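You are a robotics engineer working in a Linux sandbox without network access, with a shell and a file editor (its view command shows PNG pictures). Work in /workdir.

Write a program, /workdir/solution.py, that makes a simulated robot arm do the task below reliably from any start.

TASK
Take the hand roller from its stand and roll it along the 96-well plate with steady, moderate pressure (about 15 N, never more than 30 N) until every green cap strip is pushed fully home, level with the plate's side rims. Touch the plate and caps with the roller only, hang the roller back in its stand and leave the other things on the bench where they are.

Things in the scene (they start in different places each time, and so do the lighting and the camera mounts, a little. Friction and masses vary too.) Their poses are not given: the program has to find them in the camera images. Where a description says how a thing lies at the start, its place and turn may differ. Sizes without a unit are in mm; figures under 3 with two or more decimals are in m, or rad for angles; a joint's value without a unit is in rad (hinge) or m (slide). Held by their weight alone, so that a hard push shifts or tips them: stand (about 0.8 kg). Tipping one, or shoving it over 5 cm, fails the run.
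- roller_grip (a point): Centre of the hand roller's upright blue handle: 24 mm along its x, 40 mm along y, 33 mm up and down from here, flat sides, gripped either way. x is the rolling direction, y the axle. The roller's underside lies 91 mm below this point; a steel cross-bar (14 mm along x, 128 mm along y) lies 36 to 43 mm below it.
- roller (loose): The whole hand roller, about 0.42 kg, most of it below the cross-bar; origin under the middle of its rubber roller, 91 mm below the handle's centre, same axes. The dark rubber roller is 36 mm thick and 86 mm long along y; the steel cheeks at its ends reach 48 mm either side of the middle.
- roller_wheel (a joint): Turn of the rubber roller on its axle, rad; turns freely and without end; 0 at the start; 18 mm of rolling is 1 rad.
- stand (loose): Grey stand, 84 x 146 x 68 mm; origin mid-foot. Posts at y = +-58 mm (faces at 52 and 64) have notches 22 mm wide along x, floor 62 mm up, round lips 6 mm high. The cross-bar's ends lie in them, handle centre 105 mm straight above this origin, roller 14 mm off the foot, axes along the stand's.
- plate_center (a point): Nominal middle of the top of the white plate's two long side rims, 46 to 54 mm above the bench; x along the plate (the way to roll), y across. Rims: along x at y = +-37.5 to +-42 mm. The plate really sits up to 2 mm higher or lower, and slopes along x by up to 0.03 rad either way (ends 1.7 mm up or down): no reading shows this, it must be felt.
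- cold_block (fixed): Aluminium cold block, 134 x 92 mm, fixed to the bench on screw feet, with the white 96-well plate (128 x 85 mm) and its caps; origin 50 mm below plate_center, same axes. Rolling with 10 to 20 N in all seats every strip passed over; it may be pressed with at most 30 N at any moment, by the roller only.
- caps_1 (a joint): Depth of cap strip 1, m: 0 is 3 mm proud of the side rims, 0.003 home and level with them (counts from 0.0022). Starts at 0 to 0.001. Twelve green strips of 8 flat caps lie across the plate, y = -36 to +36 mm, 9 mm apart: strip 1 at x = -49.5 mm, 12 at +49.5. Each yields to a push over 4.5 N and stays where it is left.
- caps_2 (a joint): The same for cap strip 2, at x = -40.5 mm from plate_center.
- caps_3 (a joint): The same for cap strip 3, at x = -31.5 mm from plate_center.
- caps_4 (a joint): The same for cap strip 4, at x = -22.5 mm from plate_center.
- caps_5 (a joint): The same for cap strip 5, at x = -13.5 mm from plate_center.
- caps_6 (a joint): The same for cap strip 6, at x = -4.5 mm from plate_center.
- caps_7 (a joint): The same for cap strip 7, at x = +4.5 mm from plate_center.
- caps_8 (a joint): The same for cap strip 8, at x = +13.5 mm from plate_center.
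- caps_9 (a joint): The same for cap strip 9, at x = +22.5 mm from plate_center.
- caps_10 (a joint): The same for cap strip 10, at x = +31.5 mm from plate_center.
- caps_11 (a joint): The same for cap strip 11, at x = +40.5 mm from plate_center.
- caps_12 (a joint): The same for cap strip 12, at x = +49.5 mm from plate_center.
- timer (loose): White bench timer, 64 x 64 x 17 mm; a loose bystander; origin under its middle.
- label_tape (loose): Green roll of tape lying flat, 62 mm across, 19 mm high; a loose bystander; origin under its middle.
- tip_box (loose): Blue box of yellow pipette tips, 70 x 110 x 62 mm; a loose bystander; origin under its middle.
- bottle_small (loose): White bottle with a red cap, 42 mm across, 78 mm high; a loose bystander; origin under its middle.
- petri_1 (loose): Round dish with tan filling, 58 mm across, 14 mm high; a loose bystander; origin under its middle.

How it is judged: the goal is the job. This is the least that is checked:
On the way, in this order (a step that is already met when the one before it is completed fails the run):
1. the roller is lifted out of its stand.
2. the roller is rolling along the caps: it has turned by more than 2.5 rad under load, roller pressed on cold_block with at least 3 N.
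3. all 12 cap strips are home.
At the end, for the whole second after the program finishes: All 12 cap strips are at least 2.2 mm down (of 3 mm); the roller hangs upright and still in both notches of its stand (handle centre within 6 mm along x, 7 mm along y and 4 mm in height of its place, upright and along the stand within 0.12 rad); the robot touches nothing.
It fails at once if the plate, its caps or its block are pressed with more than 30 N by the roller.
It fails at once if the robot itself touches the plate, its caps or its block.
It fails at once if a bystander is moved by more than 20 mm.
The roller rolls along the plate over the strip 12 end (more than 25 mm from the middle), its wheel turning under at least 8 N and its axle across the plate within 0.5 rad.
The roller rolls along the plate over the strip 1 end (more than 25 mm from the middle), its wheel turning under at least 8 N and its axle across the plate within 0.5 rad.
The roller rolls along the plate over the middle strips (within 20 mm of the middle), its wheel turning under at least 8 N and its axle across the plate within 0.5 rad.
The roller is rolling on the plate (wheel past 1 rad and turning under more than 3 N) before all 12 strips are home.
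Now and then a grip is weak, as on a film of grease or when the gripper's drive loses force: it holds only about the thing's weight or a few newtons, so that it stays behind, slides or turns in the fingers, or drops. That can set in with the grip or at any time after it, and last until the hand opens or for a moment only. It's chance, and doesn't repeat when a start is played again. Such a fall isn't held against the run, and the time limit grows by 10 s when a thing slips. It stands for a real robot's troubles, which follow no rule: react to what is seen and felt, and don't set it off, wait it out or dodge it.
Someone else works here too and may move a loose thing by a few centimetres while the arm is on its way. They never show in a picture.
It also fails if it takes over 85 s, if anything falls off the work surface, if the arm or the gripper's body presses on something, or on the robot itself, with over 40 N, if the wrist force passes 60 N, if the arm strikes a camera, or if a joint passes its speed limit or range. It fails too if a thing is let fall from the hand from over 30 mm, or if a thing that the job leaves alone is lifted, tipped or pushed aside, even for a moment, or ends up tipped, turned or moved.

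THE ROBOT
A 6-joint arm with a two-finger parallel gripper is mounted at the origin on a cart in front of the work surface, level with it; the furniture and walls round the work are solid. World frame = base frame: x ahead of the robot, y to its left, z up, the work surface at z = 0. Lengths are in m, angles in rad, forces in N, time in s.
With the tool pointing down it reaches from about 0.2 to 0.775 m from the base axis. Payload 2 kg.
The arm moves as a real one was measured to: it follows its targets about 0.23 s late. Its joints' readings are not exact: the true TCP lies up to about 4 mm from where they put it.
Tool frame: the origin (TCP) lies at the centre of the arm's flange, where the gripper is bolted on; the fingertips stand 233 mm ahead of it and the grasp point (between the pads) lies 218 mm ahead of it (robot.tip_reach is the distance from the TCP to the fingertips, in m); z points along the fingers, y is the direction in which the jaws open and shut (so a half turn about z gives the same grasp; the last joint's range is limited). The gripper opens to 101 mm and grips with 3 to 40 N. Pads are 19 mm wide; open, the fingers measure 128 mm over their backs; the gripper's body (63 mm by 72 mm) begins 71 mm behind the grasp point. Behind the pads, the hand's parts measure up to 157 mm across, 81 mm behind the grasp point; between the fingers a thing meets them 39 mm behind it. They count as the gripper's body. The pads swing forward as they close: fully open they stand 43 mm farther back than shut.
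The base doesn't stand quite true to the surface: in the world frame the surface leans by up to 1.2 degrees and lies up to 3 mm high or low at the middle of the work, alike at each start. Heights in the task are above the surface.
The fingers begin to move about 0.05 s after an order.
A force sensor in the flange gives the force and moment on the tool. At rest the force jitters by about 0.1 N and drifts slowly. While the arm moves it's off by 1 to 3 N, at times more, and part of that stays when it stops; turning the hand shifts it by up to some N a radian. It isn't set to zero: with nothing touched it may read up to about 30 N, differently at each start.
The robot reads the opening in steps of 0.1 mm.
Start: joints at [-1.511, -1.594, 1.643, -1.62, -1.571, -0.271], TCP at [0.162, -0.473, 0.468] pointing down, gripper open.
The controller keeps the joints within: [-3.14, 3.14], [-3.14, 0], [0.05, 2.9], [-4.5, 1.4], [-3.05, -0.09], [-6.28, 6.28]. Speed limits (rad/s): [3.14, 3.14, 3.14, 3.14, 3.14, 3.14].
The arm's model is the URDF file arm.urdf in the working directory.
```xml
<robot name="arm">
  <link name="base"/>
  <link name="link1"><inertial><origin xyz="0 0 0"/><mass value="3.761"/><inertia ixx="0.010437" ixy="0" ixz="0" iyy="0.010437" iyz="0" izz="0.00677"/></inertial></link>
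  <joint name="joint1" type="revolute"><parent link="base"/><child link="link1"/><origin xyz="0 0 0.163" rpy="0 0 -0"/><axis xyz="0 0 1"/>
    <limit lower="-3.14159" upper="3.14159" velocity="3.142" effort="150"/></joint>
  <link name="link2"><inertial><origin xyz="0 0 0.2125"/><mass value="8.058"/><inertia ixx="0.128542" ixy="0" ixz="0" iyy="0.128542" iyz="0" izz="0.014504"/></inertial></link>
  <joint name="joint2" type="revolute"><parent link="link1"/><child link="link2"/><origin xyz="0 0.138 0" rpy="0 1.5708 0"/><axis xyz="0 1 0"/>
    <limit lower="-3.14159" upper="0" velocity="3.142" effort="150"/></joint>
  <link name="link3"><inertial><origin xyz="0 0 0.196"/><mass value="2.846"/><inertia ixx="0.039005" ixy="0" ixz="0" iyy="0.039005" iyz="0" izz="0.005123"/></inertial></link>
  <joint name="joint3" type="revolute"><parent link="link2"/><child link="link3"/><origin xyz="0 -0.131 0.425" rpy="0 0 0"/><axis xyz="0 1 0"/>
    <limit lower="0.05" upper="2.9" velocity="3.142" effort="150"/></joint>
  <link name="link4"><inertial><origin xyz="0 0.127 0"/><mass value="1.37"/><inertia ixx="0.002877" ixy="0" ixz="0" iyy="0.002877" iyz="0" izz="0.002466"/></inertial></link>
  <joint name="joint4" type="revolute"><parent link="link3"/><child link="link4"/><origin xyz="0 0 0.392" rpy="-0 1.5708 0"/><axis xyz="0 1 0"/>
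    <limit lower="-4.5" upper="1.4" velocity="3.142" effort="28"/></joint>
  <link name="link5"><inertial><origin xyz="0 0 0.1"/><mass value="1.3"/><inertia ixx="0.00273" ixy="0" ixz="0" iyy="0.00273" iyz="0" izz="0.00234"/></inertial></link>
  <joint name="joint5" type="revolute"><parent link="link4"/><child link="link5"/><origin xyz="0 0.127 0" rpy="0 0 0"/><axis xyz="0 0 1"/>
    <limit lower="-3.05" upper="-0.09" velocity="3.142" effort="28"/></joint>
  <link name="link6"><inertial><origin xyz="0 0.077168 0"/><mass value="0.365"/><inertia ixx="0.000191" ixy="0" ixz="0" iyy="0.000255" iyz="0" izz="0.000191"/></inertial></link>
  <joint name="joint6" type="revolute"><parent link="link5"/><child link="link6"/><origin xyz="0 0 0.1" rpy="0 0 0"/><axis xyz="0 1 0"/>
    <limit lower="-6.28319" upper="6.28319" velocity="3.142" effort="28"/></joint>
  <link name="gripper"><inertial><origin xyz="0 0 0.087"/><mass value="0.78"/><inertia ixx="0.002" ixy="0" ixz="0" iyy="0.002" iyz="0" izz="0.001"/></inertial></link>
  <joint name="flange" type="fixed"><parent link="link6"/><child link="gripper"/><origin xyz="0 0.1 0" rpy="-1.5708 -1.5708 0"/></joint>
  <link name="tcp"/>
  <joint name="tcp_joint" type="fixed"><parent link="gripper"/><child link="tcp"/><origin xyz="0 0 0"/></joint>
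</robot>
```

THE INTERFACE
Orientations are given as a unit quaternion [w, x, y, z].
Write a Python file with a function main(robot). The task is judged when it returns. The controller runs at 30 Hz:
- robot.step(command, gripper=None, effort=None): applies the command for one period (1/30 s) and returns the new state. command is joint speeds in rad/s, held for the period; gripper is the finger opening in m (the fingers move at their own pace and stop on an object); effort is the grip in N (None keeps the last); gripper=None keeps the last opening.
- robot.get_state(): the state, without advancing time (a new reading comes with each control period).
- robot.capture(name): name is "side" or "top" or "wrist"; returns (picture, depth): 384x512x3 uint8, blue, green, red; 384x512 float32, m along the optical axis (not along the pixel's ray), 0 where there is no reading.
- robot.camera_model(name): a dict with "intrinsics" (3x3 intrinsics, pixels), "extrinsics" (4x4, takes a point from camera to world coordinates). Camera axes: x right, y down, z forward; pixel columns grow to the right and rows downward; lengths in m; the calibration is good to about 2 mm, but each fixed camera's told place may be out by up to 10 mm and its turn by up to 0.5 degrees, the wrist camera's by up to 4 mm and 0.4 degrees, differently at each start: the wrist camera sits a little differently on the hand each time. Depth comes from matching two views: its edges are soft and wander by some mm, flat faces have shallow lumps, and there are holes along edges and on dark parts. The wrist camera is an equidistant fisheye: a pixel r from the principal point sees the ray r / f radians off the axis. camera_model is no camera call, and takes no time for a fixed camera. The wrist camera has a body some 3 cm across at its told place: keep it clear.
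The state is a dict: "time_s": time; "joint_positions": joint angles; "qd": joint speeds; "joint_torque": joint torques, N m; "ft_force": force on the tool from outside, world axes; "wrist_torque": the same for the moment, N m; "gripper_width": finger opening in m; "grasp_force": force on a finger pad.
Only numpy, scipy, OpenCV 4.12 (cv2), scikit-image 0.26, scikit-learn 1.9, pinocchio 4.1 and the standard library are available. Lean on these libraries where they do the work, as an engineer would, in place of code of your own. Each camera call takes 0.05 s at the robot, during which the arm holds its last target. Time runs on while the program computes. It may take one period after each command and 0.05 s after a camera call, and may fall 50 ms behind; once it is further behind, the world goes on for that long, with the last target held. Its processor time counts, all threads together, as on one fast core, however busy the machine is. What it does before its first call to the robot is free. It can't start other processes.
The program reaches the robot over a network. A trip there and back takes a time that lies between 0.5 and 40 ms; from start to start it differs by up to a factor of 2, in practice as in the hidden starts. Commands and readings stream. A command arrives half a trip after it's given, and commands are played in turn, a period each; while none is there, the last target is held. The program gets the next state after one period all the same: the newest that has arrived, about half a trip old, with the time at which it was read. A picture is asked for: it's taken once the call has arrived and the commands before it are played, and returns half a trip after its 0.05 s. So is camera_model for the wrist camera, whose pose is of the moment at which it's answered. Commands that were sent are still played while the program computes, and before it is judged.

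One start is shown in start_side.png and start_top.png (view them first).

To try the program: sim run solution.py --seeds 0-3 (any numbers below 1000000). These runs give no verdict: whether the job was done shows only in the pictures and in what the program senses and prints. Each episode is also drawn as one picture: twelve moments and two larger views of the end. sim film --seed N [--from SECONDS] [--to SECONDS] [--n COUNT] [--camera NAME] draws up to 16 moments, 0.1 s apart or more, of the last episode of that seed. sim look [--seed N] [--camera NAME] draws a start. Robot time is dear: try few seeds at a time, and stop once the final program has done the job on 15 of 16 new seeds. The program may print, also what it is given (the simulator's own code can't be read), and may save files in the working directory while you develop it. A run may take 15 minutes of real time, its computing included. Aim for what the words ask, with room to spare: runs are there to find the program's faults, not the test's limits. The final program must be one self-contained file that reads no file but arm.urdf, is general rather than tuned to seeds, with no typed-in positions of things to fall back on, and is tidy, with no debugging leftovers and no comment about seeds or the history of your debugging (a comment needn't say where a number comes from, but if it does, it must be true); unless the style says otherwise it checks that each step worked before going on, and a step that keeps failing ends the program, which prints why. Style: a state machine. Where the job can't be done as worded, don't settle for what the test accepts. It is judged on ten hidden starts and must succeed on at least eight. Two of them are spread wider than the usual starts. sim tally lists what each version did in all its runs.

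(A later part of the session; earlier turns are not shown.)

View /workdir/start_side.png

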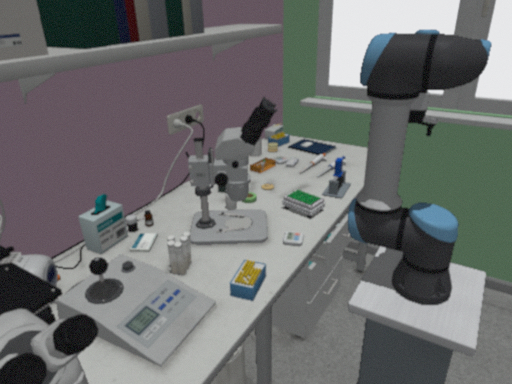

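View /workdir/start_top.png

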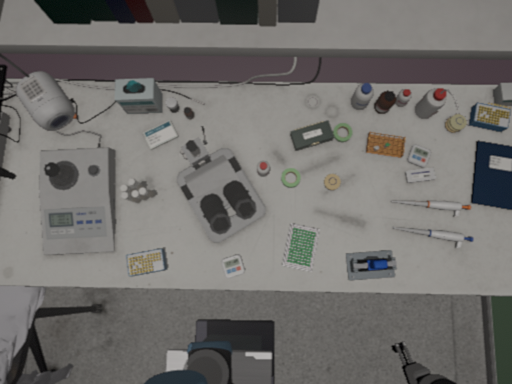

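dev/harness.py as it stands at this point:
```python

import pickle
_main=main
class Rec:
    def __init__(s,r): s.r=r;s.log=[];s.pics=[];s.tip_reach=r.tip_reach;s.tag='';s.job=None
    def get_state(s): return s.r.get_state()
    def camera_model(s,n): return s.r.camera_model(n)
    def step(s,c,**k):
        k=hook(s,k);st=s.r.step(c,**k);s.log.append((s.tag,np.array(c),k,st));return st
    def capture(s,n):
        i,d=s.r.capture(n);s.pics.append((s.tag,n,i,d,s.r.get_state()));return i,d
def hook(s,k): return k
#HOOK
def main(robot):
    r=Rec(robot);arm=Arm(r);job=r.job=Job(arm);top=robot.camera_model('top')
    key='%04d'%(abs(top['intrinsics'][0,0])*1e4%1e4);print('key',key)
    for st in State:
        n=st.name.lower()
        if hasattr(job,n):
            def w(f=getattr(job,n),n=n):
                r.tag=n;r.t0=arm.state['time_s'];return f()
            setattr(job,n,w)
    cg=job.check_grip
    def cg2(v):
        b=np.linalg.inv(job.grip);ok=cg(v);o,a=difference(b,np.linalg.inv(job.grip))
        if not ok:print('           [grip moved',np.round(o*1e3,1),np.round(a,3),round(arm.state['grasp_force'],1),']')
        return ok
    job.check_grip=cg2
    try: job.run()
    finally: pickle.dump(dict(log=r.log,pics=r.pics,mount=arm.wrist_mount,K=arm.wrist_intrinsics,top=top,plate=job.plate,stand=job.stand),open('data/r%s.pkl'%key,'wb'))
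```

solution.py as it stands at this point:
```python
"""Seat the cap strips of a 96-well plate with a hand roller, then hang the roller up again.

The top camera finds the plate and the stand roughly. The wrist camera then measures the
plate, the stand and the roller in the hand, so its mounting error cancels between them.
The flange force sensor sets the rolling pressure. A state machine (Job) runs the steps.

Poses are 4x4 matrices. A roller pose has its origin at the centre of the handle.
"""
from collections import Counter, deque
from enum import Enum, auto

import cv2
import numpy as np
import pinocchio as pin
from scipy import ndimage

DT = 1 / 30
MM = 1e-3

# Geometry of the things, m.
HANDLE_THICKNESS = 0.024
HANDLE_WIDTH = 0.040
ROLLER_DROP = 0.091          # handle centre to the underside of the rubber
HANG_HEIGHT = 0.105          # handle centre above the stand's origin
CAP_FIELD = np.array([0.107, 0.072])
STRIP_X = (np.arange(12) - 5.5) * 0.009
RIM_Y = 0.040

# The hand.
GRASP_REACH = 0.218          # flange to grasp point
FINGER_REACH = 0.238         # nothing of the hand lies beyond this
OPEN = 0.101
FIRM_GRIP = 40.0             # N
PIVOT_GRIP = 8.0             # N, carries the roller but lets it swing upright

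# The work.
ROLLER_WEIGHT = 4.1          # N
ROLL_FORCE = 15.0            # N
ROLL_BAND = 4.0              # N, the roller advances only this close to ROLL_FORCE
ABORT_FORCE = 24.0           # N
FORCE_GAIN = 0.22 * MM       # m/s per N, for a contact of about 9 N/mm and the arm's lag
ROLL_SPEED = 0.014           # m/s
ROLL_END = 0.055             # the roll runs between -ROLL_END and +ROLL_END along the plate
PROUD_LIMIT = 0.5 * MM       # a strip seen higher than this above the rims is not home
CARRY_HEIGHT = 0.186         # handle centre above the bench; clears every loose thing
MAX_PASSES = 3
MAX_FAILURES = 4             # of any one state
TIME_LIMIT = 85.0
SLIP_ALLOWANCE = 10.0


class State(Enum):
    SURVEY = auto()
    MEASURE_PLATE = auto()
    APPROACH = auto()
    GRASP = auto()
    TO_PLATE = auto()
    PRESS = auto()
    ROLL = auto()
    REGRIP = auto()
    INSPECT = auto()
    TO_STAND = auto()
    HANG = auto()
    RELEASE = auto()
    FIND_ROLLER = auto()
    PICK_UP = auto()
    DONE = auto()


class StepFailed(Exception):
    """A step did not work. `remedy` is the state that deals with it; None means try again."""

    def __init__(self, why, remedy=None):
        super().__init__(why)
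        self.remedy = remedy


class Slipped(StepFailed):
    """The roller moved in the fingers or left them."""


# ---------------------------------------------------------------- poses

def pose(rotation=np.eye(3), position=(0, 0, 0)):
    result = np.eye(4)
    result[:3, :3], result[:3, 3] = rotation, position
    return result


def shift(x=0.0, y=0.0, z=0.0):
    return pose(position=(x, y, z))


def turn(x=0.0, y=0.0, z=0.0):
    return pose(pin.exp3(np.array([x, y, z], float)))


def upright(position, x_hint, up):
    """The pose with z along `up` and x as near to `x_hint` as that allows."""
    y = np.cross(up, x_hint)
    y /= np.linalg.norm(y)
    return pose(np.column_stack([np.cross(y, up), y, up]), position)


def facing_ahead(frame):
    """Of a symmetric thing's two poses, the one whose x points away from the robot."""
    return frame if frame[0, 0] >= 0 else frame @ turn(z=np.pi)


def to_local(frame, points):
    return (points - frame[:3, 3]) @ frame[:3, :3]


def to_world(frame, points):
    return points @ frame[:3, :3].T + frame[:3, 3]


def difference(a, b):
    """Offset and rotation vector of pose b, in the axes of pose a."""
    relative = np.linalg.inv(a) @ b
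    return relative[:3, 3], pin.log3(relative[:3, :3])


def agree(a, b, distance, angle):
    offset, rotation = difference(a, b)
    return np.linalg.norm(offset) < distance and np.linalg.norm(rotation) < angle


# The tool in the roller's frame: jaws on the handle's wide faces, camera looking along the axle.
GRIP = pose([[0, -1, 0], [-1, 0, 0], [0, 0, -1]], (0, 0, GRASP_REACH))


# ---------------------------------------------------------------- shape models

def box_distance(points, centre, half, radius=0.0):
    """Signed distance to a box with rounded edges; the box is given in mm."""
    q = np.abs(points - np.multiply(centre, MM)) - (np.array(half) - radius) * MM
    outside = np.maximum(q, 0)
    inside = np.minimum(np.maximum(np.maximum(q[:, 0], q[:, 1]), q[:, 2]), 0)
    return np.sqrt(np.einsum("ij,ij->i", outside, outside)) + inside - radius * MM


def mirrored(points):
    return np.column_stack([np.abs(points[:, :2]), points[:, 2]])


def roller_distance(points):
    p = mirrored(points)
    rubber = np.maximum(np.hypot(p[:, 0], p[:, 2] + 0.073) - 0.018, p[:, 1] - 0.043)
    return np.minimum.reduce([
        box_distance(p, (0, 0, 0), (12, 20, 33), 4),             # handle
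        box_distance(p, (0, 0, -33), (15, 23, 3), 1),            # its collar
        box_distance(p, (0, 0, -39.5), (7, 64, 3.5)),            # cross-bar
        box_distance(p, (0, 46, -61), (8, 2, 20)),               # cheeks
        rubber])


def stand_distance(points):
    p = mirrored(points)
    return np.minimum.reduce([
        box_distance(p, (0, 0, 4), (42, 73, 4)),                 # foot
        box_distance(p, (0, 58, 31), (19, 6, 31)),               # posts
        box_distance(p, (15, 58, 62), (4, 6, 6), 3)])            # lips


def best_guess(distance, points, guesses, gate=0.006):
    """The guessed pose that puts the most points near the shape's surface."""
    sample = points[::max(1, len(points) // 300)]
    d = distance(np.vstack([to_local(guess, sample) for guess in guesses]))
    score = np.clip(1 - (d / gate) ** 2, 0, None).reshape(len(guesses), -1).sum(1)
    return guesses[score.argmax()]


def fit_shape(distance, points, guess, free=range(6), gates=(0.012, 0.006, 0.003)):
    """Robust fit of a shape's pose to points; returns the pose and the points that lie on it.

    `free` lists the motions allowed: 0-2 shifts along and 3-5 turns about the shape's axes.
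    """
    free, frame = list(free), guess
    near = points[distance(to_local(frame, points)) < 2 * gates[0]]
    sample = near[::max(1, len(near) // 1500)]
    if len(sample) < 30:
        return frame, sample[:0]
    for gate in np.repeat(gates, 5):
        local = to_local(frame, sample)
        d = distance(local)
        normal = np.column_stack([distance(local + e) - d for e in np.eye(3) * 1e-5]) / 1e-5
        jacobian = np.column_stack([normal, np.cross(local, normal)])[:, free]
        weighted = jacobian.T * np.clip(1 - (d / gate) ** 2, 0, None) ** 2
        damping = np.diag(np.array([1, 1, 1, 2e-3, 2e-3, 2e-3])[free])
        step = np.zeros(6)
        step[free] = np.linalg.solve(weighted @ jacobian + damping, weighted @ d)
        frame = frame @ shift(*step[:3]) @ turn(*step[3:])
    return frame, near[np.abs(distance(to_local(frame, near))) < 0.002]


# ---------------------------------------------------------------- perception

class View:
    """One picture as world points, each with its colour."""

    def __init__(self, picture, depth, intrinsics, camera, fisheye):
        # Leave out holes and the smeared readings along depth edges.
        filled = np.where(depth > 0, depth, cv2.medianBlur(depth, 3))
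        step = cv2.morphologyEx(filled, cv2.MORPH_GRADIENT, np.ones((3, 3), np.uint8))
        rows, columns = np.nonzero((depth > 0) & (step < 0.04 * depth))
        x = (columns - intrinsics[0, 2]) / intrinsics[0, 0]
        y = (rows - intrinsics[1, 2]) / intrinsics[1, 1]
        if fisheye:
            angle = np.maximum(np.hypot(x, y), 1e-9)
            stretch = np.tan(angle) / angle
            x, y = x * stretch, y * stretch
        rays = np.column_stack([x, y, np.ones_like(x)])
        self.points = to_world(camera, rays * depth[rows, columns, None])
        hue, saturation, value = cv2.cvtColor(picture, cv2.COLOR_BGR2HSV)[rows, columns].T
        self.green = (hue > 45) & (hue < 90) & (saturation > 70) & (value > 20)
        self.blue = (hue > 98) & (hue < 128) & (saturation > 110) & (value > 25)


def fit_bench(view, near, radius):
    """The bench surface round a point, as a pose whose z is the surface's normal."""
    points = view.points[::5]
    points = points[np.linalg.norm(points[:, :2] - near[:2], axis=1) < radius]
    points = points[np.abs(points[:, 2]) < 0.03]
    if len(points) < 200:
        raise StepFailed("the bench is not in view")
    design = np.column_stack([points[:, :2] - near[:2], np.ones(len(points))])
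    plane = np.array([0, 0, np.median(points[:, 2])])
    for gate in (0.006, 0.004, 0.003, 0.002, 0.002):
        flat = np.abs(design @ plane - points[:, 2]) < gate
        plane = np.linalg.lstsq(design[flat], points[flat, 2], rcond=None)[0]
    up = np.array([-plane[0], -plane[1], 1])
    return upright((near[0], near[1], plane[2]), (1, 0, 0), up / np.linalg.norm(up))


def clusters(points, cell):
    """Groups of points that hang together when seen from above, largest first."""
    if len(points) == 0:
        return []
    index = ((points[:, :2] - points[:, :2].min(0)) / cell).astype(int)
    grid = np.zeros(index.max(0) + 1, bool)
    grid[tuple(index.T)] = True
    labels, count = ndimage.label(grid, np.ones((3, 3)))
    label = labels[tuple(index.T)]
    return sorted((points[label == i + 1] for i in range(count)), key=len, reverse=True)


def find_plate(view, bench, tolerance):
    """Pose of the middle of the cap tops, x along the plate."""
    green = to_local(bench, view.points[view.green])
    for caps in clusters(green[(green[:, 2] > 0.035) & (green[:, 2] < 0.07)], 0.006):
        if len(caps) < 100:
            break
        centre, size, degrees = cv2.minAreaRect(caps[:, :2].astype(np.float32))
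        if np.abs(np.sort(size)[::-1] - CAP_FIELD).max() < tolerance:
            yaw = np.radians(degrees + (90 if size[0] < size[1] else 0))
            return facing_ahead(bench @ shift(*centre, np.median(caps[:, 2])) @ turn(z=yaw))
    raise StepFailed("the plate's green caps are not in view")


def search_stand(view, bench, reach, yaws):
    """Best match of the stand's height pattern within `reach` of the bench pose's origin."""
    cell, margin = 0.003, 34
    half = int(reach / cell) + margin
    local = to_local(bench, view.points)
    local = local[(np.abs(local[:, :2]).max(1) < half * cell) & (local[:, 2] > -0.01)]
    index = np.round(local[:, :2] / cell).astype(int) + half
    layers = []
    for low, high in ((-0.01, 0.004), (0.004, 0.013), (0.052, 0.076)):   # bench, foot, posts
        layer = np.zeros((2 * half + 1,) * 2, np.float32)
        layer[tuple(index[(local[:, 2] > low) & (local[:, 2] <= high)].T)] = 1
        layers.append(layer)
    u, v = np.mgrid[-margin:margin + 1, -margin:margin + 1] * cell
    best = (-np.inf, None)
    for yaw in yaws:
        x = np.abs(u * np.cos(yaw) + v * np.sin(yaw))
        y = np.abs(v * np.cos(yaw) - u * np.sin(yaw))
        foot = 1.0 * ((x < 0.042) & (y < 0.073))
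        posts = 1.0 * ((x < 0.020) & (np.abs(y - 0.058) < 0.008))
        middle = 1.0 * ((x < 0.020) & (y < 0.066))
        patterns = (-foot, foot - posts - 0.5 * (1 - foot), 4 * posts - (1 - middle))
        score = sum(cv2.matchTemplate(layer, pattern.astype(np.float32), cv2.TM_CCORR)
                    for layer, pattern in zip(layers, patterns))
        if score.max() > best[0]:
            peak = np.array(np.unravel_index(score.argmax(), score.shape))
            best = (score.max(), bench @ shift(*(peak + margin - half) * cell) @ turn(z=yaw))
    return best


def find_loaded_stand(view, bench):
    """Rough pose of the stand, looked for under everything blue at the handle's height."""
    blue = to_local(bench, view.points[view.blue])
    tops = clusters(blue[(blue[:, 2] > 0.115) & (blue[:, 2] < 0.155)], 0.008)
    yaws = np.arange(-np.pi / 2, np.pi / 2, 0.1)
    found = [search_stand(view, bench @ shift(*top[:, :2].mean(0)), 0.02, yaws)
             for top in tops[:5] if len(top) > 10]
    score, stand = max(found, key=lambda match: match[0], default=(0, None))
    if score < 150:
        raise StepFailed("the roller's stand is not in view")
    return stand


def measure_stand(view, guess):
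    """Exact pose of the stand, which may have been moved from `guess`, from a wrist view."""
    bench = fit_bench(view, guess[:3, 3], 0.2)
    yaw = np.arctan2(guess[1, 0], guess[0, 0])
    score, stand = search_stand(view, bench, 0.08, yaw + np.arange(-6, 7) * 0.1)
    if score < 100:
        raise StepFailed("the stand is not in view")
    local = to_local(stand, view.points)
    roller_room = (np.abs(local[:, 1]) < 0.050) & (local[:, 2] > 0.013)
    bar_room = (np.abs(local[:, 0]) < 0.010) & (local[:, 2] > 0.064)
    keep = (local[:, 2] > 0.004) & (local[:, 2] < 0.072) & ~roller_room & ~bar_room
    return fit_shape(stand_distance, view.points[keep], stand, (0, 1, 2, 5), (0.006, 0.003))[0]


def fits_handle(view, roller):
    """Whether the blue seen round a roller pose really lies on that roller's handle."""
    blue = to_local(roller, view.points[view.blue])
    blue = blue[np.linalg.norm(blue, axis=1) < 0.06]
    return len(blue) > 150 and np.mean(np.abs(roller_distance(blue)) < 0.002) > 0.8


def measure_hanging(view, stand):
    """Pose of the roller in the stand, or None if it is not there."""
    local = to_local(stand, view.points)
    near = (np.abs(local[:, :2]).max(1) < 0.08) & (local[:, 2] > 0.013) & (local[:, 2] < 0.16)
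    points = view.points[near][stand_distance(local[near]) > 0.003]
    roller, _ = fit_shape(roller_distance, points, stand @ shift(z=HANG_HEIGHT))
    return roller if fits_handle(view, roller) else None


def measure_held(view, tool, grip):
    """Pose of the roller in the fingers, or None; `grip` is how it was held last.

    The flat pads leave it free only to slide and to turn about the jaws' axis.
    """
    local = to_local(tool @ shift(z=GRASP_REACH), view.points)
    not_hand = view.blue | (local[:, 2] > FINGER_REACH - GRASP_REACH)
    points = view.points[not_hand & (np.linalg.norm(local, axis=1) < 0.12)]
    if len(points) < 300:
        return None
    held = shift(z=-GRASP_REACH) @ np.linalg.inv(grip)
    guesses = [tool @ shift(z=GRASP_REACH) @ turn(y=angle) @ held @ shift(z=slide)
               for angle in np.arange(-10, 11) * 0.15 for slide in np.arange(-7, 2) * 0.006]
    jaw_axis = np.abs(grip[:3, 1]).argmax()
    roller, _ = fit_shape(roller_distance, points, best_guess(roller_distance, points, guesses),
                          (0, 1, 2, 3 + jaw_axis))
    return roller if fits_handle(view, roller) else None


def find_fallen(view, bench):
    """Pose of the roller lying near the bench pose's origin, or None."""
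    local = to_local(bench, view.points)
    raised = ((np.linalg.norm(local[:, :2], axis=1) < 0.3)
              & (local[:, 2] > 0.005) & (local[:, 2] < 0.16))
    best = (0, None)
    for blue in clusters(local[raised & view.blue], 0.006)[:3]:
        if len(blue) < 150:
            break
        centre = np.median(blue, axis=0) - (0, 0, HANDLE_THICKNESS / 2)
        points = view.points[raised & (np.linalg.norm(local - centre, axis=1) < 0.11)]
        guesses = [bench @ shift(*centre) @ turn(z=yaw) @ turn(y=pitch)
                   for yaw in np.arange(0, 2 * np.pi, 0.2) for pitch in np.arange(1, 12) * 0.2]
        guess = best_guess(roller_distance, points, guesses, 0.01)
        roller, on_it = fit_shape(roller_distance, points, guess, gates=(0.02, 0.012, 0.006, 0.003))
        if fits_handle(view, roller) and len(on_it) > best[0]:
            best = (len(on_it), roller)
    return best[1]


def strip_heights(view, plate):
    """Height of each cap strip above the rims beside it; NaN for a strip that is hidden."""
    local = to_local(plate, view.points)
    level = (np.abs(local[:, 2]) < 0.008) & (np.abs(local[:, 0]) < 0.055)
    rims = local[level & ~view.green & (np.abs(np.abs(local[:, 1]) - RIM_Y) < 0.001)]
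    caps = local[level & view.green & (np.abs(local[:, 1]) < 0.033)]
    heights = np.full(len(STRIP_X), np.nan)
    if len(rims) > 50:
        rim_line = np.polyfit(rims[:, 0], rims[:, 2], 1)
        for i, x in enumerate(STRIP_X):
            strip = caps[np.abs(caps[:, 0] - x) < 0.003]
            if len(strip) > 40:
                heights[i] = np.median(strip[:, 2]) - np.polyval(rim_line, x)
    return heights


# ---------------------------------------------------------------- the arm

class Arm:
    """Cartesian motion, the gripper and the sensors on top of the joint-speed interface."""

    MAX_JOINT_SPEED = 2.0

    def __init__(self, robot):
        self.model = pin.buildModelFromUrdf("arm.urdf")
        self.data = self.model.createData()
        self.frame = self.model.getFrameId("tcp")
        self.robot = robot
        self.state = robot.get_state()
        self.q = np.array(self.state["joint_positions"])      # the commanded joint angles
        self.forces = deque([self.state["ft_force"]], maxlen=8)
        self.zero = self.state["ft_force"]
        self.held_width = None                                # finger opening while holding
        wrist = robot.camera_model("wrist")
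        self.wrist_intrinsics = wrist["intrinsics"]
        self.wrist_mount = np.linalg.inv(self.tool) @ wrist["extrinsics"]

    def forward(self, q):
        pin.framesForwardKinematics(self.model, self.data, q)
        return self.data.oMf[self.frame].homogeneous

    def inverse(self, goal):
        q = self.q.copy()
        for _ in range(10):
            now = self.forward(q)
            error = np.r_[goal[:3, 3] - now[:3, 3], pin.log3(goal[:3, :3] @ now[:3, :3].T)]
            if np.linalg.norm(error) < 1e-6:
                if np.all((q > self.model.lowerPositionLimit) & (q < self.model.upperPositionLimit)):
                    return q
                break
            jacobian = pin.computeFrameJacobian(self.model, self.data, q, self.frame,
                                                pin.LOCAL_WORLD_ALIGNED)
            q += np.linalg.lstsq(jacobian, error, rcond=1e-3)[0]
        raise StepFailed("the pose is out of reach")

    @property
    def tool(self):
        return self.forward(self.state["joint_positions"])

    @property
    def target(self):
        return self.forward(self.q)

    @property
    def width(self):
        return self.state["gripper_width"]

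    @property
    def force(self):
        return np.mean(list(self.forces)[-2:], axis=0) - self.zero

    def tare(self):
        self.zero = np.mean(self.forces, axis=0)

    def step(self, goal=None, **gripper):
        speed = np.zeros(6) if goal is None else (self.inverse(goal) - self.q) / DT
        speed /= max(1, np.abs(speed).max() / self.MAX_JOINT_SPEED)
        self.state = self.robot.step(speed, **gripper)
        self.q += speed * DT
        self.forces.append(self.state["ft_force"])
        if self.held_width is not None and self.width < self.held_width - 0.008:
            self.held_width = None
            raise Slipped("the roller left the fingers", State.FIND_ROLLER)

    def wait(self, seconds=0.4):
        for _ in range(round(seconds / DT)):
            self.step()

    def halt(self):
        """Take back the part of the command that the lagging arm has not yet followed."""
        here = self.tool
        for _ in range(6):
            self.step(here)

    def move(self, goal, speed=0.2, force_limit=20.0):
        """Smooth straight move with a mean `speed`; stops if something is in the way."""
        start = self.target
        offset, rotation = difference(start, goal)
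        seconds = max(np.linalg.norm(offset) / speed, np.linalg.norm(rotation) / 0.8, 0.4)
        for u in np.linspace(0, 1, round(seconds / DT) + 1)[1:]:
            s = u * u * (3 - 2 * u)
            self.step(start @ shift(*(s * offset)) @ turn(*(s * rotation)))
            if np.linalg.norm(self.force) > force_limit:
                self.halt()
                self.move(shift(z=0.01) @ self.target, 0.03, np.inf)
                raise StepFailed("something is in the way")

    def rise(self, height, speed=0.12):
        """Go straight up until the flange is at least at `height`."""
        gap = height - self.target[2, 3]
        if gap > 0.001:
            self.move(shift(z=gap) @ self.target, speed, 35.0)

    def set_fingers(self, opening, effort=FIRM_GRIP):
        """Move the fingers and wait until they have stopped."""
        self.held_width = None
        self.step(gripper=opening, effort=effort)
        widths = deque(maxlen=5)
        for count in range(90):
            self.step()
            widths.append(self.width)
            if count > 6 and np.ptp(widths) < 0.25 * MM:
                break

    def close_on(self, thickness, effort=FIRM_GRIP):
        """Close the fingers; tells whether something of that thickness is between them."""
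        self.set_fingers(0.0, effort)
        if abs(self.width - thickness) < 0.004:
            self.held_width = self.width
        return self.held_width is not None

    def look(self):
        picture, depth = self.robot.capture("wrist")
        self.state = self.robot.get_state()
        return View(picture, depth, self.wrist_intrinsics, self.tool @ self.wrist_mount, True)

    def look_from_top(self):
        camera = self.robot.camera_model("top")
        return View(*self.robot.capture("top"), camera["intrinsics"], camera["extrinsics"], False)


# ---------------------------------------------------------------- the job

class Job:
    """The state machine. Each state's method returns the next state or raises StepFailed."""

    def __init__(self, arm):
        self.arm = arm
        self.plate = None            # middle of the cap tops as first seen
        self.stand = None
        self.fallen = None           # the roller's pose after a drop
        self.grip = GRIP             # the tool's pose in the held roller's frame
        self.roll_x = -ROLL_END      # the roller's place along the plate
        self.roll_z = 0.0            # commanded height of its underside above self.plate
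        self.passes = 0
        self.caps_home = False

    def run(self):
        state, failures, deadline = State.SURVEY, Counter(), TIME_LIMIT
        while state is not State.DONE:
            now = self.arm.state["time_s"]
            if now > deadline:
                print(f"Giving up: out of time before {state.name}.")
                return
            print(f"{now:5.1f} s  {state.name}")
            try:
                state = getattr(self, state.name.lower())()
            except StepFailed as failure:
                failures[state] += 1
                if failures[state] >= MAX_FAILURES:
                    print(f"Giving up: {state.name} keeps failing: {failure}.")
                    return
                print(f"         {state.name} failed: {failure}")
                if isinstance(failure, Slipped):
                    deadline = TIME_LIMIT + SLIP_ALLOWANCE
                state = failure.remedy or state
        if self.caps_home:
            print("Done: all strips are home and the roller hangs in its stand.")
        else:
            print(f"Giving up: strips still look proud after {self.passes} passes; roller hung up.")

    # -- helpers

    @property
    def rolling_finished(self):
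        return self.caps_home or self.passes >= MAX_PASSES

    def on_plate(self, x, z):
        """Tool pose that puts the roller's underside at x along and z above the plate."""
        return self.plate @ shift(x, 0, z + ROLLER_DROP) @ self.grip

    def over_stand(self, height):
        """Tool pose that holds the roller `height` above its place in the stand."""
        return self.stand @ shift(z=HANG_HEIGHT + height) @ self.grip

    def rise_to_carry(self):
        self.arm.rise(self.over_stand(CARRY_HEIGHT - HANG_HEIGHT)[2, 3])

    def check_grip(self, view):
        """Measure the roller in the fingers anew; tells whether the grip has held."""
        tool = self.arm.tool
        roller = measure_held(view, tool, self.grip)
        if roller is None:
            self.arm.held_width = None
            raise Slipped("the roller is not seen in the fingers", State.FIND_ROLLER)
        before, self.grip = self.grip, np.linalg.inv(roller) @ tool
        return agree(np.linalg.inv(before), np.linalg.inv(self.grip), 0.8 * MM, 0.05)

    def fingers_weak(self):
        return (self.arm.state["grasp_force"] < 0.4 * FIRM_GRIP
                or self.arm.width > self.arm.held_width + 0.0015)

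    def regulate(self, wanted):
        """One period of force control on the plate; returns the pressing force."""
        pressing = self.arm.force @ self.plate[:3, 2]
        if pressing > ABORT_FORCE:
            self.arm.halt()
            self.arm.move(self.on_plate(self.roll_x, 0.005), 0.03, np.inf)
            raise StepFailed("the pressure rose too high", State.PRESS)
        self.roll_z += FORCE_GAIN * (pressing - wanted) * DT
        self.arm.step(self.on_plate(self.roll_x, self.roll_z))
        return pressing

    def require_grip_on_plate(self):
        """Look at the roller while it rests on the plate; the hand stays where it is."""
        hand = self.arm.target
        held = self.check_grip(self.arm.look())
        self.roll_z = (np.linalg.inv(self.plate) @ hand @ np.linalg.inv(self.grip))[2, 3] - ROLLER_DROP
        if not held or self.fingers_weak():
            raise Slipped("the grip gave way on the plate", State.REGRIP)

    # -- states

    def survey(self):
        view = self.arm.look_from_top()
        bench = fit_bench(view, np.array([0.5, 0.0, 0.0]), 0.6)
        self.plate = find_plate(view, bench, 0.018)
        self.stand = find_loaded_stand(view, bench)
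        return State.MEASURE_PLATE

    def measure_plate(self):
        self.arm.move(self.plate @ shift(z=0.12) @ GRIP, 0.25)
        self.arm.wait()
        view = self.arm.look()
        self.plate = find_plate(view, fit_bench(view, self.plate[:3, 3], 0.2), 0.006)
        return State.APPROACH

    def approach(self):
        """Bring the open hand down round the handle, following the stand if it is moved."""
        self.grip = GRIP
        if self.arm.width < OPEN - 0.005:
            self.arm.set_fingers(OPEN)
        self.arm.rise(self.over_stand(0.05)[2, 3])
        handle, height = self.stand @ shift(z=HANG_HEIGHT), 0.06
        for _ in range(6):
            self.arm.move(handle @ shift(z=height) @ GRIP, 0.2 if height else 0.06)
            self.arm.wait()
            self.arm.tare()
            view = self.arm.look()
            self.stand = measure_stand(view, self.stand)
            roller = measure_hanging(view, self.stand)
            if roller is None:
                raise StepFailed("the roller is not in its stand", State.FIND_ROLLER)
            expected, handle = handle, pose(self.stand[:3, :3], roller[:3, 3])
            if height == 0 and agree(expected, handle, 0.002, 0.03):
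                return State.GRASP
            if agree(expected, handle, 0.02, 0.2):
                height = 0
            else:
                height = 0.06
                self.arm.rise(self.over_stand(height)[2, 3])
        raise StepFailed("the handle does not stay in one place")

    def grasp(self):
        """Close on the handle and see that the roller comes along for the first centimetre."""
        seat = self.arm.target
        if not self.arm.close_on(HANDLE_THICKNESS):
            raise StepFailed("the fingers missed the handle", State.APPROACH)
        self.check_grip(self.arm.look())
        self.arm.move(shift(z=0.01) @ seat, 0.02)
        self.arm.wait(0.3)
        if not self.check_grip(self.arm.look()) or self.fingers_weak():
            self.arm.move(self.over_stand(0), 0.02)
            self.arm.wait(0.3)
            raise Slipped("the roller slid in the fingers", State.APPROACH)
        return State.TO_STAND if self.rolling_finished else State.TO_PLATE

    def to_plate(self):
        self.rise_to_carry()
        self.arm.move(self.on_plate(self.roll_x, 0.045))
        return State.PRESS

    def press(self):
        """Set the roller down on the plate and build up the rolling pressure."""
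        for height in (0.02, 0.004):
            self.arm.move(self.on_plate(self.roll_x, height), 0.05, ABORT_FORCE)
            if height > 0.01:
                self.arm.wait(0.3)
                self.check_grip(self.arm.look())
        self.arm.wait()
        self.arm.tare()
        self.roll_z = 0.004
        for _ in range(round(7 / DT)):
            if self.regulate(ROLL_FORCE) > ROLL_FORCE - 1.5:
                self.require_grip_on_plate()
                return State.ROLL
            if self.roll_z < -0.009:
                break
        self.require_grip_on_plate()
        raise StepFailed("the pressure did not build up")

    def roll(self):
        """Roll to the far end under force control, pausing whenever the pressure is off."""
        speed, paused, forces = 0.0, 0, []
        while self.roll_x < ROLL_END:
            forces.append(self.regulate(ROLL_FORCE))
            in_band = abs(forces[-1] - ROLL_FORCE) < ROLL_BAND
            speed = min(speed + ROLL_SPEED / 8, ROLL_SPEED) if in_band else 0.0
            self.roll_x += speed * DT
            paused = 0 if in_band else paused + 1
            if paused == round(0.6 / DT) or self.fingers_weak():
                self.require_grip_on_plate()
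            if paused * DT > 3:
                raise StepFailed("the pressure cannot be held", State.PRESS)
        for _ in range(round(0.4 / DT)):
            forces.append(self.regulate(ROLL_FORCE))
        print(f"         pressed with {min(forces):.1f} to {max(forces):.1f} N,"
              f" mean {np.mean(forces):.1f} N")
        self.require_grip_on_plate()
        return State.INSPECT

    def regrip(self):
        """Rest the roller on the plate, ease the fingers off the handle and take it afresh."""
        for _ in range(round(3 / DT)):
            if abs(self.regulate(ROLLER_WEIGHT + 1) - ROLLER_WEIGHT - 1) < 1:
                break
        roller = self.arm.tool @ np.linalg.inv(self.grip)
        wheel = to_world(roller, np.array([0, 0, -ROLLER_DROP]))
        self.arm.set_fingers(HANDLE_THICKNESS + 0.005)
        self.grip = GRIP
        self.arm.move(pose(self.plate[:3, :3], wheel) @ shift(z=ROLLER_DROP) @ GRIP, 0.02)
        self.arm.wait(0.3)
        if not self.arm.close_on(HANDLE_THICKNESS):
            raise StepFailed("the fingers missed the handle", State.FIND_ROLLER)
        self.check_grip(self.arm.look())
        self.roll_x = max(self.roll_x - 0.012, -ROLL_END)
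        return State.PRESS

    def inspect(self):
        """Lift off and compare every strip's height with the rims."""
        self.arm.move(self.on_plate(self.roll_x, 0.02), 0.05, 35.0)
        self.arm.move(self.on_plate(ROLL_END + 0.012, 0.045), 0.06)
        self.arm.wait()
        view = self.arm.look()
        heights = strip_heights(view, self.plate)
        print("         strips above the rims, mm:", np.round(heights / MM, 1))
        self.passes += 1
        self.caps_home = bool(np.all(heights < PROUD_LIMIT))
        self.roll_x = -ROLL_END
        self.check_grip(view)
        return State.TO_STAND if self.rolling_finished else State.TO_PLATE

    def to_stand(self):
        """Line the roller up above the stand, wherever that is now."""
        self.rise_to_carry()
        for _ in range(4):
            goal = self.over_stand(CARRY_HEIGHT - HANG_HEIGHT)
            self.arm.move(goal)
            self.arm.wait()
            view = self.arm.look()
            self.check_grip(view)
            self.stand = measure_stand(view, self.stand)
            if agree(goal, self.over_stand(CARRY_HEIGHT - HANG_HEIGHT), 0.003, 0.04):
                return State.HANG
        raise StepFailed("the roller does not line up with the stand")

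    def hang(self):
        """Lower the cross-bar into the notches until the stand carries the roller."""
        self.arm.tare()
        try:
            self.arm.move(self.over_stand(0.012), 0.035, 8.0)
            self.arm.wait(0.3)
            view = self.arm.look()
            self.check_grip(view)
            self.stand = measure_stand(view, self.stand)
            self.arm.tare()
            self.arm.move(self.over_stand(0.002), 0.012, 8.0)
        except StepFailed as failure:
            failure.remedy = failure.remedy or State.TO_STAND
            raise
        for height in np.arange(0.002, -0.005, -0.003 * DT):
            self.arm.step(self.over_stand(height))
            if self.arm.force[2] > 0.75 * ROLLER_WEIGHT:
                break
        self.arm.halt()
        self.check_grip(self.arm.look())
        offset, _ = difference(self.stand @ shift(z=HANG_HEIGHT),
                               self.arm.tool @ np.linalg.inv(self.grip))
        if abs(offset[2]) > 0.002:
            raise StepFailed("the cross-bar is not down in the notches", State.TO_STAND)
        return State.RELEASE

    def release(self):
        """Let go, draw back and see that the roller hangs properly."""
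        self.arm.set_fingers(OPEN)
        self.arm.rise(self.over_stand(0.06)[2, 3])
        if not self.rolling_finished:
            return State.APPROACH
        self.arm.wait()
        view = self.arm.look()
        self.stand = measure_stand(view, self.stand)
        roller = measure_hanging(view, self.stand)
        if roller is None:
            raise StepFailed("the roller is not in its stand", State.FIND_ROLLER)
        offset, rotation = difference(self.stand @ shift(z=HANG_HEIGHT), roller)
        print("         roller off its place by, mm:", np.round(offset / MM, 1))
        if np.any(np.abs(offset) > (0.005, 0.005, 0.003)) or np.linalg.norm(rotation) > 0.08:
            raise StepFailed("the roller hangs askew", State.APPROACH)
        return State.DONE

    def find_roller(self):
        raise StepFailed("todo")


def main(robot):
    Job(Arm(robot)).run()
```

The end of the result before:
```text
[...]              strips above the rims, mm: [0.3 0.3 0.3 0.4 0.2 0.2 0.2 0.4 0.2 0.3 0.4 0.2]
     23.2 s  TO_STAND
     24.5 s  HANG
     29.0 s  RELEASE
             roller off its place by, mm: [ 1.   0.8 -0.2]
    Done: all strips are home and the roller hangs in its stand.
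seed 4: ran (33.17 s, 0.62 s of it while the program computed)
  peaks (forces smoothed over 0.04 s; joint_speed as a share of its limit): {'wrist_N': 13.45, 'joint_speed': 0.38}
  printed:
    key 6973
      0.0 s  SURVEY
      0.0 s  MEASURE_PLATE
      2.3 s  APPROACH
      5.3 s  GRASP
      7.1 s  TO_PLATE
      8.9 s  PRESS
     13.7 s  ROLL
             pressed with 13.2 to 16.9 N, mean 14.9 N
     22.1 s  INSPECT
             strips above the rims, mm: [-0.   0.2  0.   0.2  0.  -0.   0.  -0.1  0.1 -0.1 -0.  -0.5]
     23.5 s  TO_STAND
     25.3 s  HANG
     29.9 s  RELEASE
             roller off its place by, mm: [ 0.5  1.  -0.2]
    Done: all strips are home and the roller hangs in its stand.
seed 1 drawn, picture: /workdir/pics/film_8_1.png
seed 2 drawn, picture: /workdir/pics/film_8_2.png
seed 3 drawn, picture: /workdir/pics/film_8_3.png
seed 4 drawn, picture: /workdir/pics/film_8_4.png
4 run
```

```bash
cd /workdir; mv data/r6973.pkl data/rs4.pkl; sed -i "s/abs(top\['intrinsics'\]\[0,0\])\*1e4%1e4/abs(top['extrinsics'][0,3])*1e7%1e4/" dev/harness.py; (sed 's/^MAX_PASSES = 3/MAX_PASSES = 1/' solution.py; cat dev/harness.py) > dev/run.py; sim run dev/run.py --seeds 1 | grep -E "key|strips"; sim run dev/run.py --seeds 5-9 | grep -v -E "peaks|printed|drawn|SURVEY|MEASURE"
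cat > dev/load.py <<'E'
import sys,pickle;sys.path.insert(0,'.')
from solution import *
np.set_printoptions(precision=2,suppress=True,linewidth=220)
_m=pin.buildModelFromUrdf('arm.urdf');_d=_m.createData()
def fk(q):
    pin.framesForwardKinematics(_m,_d,q);return _d.oMf[_m.getFrameId('tcp')].homogeneous
def load(k):return pickle.load(open('data/r%s.pkl'%k,'rb'))
def view(D,p):
    if p[1]=='top':return View(p[2],p[3],D['top']['intrinsics'],D['top']['extrinsics'],False)
    return View(p[2],p[3],D['K'],fk(p[4]['joint_positions'])@D['mount'],True)
def sh(T):return np.r_[T[:3,3]*1e3,np.degrees(pin.log3(T[:3,:3]))]
E
cat > dev/a4.py <<'E'
from load import *
import glob
rows=[]
for f in sorted(glob.glob('data/r*.pkl')):
    D=pickle.load(open(f,'rb'));ims=[]
    for tag in('measure_plate','inspect'):
        ps=[p for p in D['pics'] if p[0]==tag]
        if not ps: ims.append(np.zeros((300,450,3),np.uint8));continue
        v=view(D,ps[0]);L=to_local(D['plate'],v.points);M=(abs(L[:,0])<.074)&(abs(L[:,1])<.049)&(abs(L[:,2])<.02)
        im=np.zeros((300,450,3),np.uint8);C=cv2.applyColorMap(((L[M,2]+.008)/.012*255).clip(0,255).astype(np.uint8)[:,None],cv2.COLORMAP_TURBO)[:,0]
        for p,c in zip(L[M],C):cv2.circle(im,(int(225+p[0]*3000),int(150-p[1]*3000)),2,tuple(map(int,c)),-1)
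        for y in(30,270):cv2.line(im,(0,y),(450,y),(255,255,255))
        ims.append(cv2.putText(im,f[5:],(0,15),0,.5,(255,255,255)));print(f,tag,strip_heights(v,D['plate'])*1e3)
    rows.append(np.vstack(ims))
cv2.imwrite('m.png',np.vstack([np.hstack((rows+[rows[0]*0]*4)[i:i+4]) for i in (0,4)]))
E
python dev/a4.py
```

View /workdir/m.png

```text
    key 8820
             strips above the rims, mm: [ 0.9  1.   0.7  0.6  0.6  0.5  0.3  0.1  0.1  0.1 -0.2  0.1]
    Giving up: strips still look proud after 1 passes; roller hung up.
seed 5: ran (32.27 s, 0.94 s of it while the program computed)
    key 3084
      2.3 s  APPROACH
      5.1 s  GRASP
      7.0 s  TO_PLATE
      8.4 s  PRESS
     13.0 s  ROLL
             pressed with 13.4 to 16.6 N, mean 15.0 N
     21.5 s  INSPECT
             strips above the rims, mm: [-0.3 -0.3 -0.1 -0.1 -0.3 -0.2 -0.1 -0.4 -0.2 -0.2 -0.3 -0.2]
     22.9 s  TO_STAND
     24.5 s  HANG
     29.0 s  RELEASE
             roller off its place by, mm: [ 0.9  0.7 -0.1]
    Done: all strips are home and the roller hangs in its stand.
seed 6: ran (33.27 s, 0.88 s of it while the program computed)
    key 2816
      2.2 s  APPROACH
      5.6 s  GRASP
               [grip moved [-0.7  0.4 -0.4] [-0.006 -0.    -0.   ] 37.0 ]
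      7.5 s  TO_PLATE
      9.3 s  PRESS
     13.8 s  ROLL
             pressed with 12.4 to 17.0 N, mean 14.0 N
     22.2 s  INSPECT
             strips above the rims, mm: [0.7 0.6 0.8 0.8 0.8 0.8 0.8 0.9 0.7 1.  1.  1. ]
     23.7 s  TO_STAND
     25.5 s  HANG
     30.0 s  RELEASE
             roller off its place by, mm: [ 0.5  0.9 -0.2]
    Giving up: strips still look proud after 1 passes; roller hung up.
seed 7: ran (34.32 s, 1.05 s of it while the program computed)
    key 2188
      2.3 s  APPROACH
      5.8 s  GRASP
               [grip moved [ 0.7  0.4 -0.6] [-0.008 -0.    -0.   ] 36.7 ]
      7.7 s  TO_PLATE
      9.8 s  PRESS
     14.4 s  ROLL
             pressed with 11.6 to 16.9 N, mean 13.2 N
     22.8 s  INSPECT
             strips above the rims, mm: [ 0.6  0.5  0.3  0.5  0.3  0.2  0.2  0.2  0.1  0.1 -0.  -0. ]
     24.3 s  TO_STAND
     26.3 s  HANG
     30.9 s  RELEASE
             roller off its place by, mm: [ 0.8  1.1 -0.6]
    Giving up: strips still look proud after 1 passes; roller hung up.
seed 8: ran (32.28 s, 0.78 s of it while the program computed)
    key 1340
      2.2 s  APPROACH
      5.2 s  GRASP
               [grip moved [ 0.8  0.6 -0.4] [-0.008  0.     0.   ] 36.4 ]
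      7.0 s  TO_PLATE
      8.6 s  PRESS
     13.3 s  ROLL
             pressed with 13.8 to 17.0 N, mean 15.2 N
     21.8 s  INSPECT
             strips above the rims, mm: [ 0.5  0.4  0.3  0.2  0.2  0.1  0.1 -0.1 -0.1 -0.  -0.  -0. ]
     23.2 s  TO_STAND
     24.6 s  HANG
     29.0 s  RELEASE
             roller off its place by, mm: [ 1.2  0.6 -0.3]
    Done: all strips are home and the roller hangs in its stand.
seed 9: ran (31.71 s, 0.75 s of it while the program computed)
    key 4442
      2.2 s  APPROACH
      5.0 s  GRASP
               [grip moved [-1.1  0.8 -0.5] [-0.004  0.    -0.   ] 36.5 ]
      6.9 s  TO_PLATE
      8.3 s  PRESS
     12.6 s  ROLL
             pressed with 11.9 to 15.7 N, mean 13.2 N
     21.1 s  INSPECT
             strips above the rims, mm: [ 0.7  0.5  0.6  0.4  0.1  0.1 -0.  -0.2 -0.3 -0.5 -0.5 -0.4]
     22.6 s  TO_STAND
     23.8 s  HANG
     28.4 s  RELEASE
             roller off its place by, mm: [ 1.1  0.5 -0.3]
    Giving up: strips still look proud after 1 passes; roller hung up.
5 run
data/r1340.pkl measure_plate [2.05 1.83 1.7  2.63 1.74 1.86 1.74 2.44 2.15 2.16 1.95 2.41]
data/r1340.pkl inspect [ 0.47  0.43  0.28  0.19  0.22  0.12  0.15 -0.1  -0.07 -0.01 -0.04 -0.02]
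data/r2188.pkl measure_plate [2.37 2.68 1.76 2.51 2.27 1.86 2.1  1.71 2.02 1.91 2.76 2.15]
data/r2188.pkl inspect [ 0.61  0.46  0.34  0.55  0.31  0.22  0.19  0.24  0.09  0.08 -0.   -0.01]
data/r2816.pkl measure_plate [2.6  3.4  2.69 3.18 3.18 2.48 3.07 2.37 2.18 2.2  2.85 2.74]
data/r2816.pkl inspect [0.71 0.64 0.83 0.78 0.81 0.81 0.78 0.87 0.73 0.96 1.04 0.97]
data/r3084.pkl measure_plate [1.96 2.35 2.45 1.99 2.23 1.93 2.47 2.51 1.93 2.09 2.2  2.34]
data/r3084.pkl inspect [-0.25 -0.27 -0.09 -0.15 -0.31 -0.17 -0.1  -0.42 -0.2  -0.23 -0.25 -0.2 ]
data/r4442.pkl measure_plate [2.66 1.6  2.61 2.38 2.28 1.96 1.74 2.53 1.61 1.79 2.29 2.49]
data/r4442.pkl inspect [ 0.66  0.55  0.56  0.37  0.12  0.08 -0.   -0.19 -0.31 -0.46 -0.53 -0.39]
data/r8820.pkl measure_plate [2.7  2.39 2.34 2.78 2.11 1.88 2.35 2.4  2.18 2.39 2.47 2.19]
data/r8820.pkl inspect [ 0.87  1.02  0.69  0.63  0.57  0.46  0.32  0.08  0.08  0.12 -0.15  0.05]
data/rs4.pkl measure_plate [2.82 2.36 2.38 2.79 2.2  2.01 2.36 2.45 1.97 2.45 2.36 2.03]
data/rs4.pkl inspect [ 1.09  1.01  0.67  0.61  0.38  0.28  0.38 -0.05 -0.06 -0.07 -0.41 -0.36]
```

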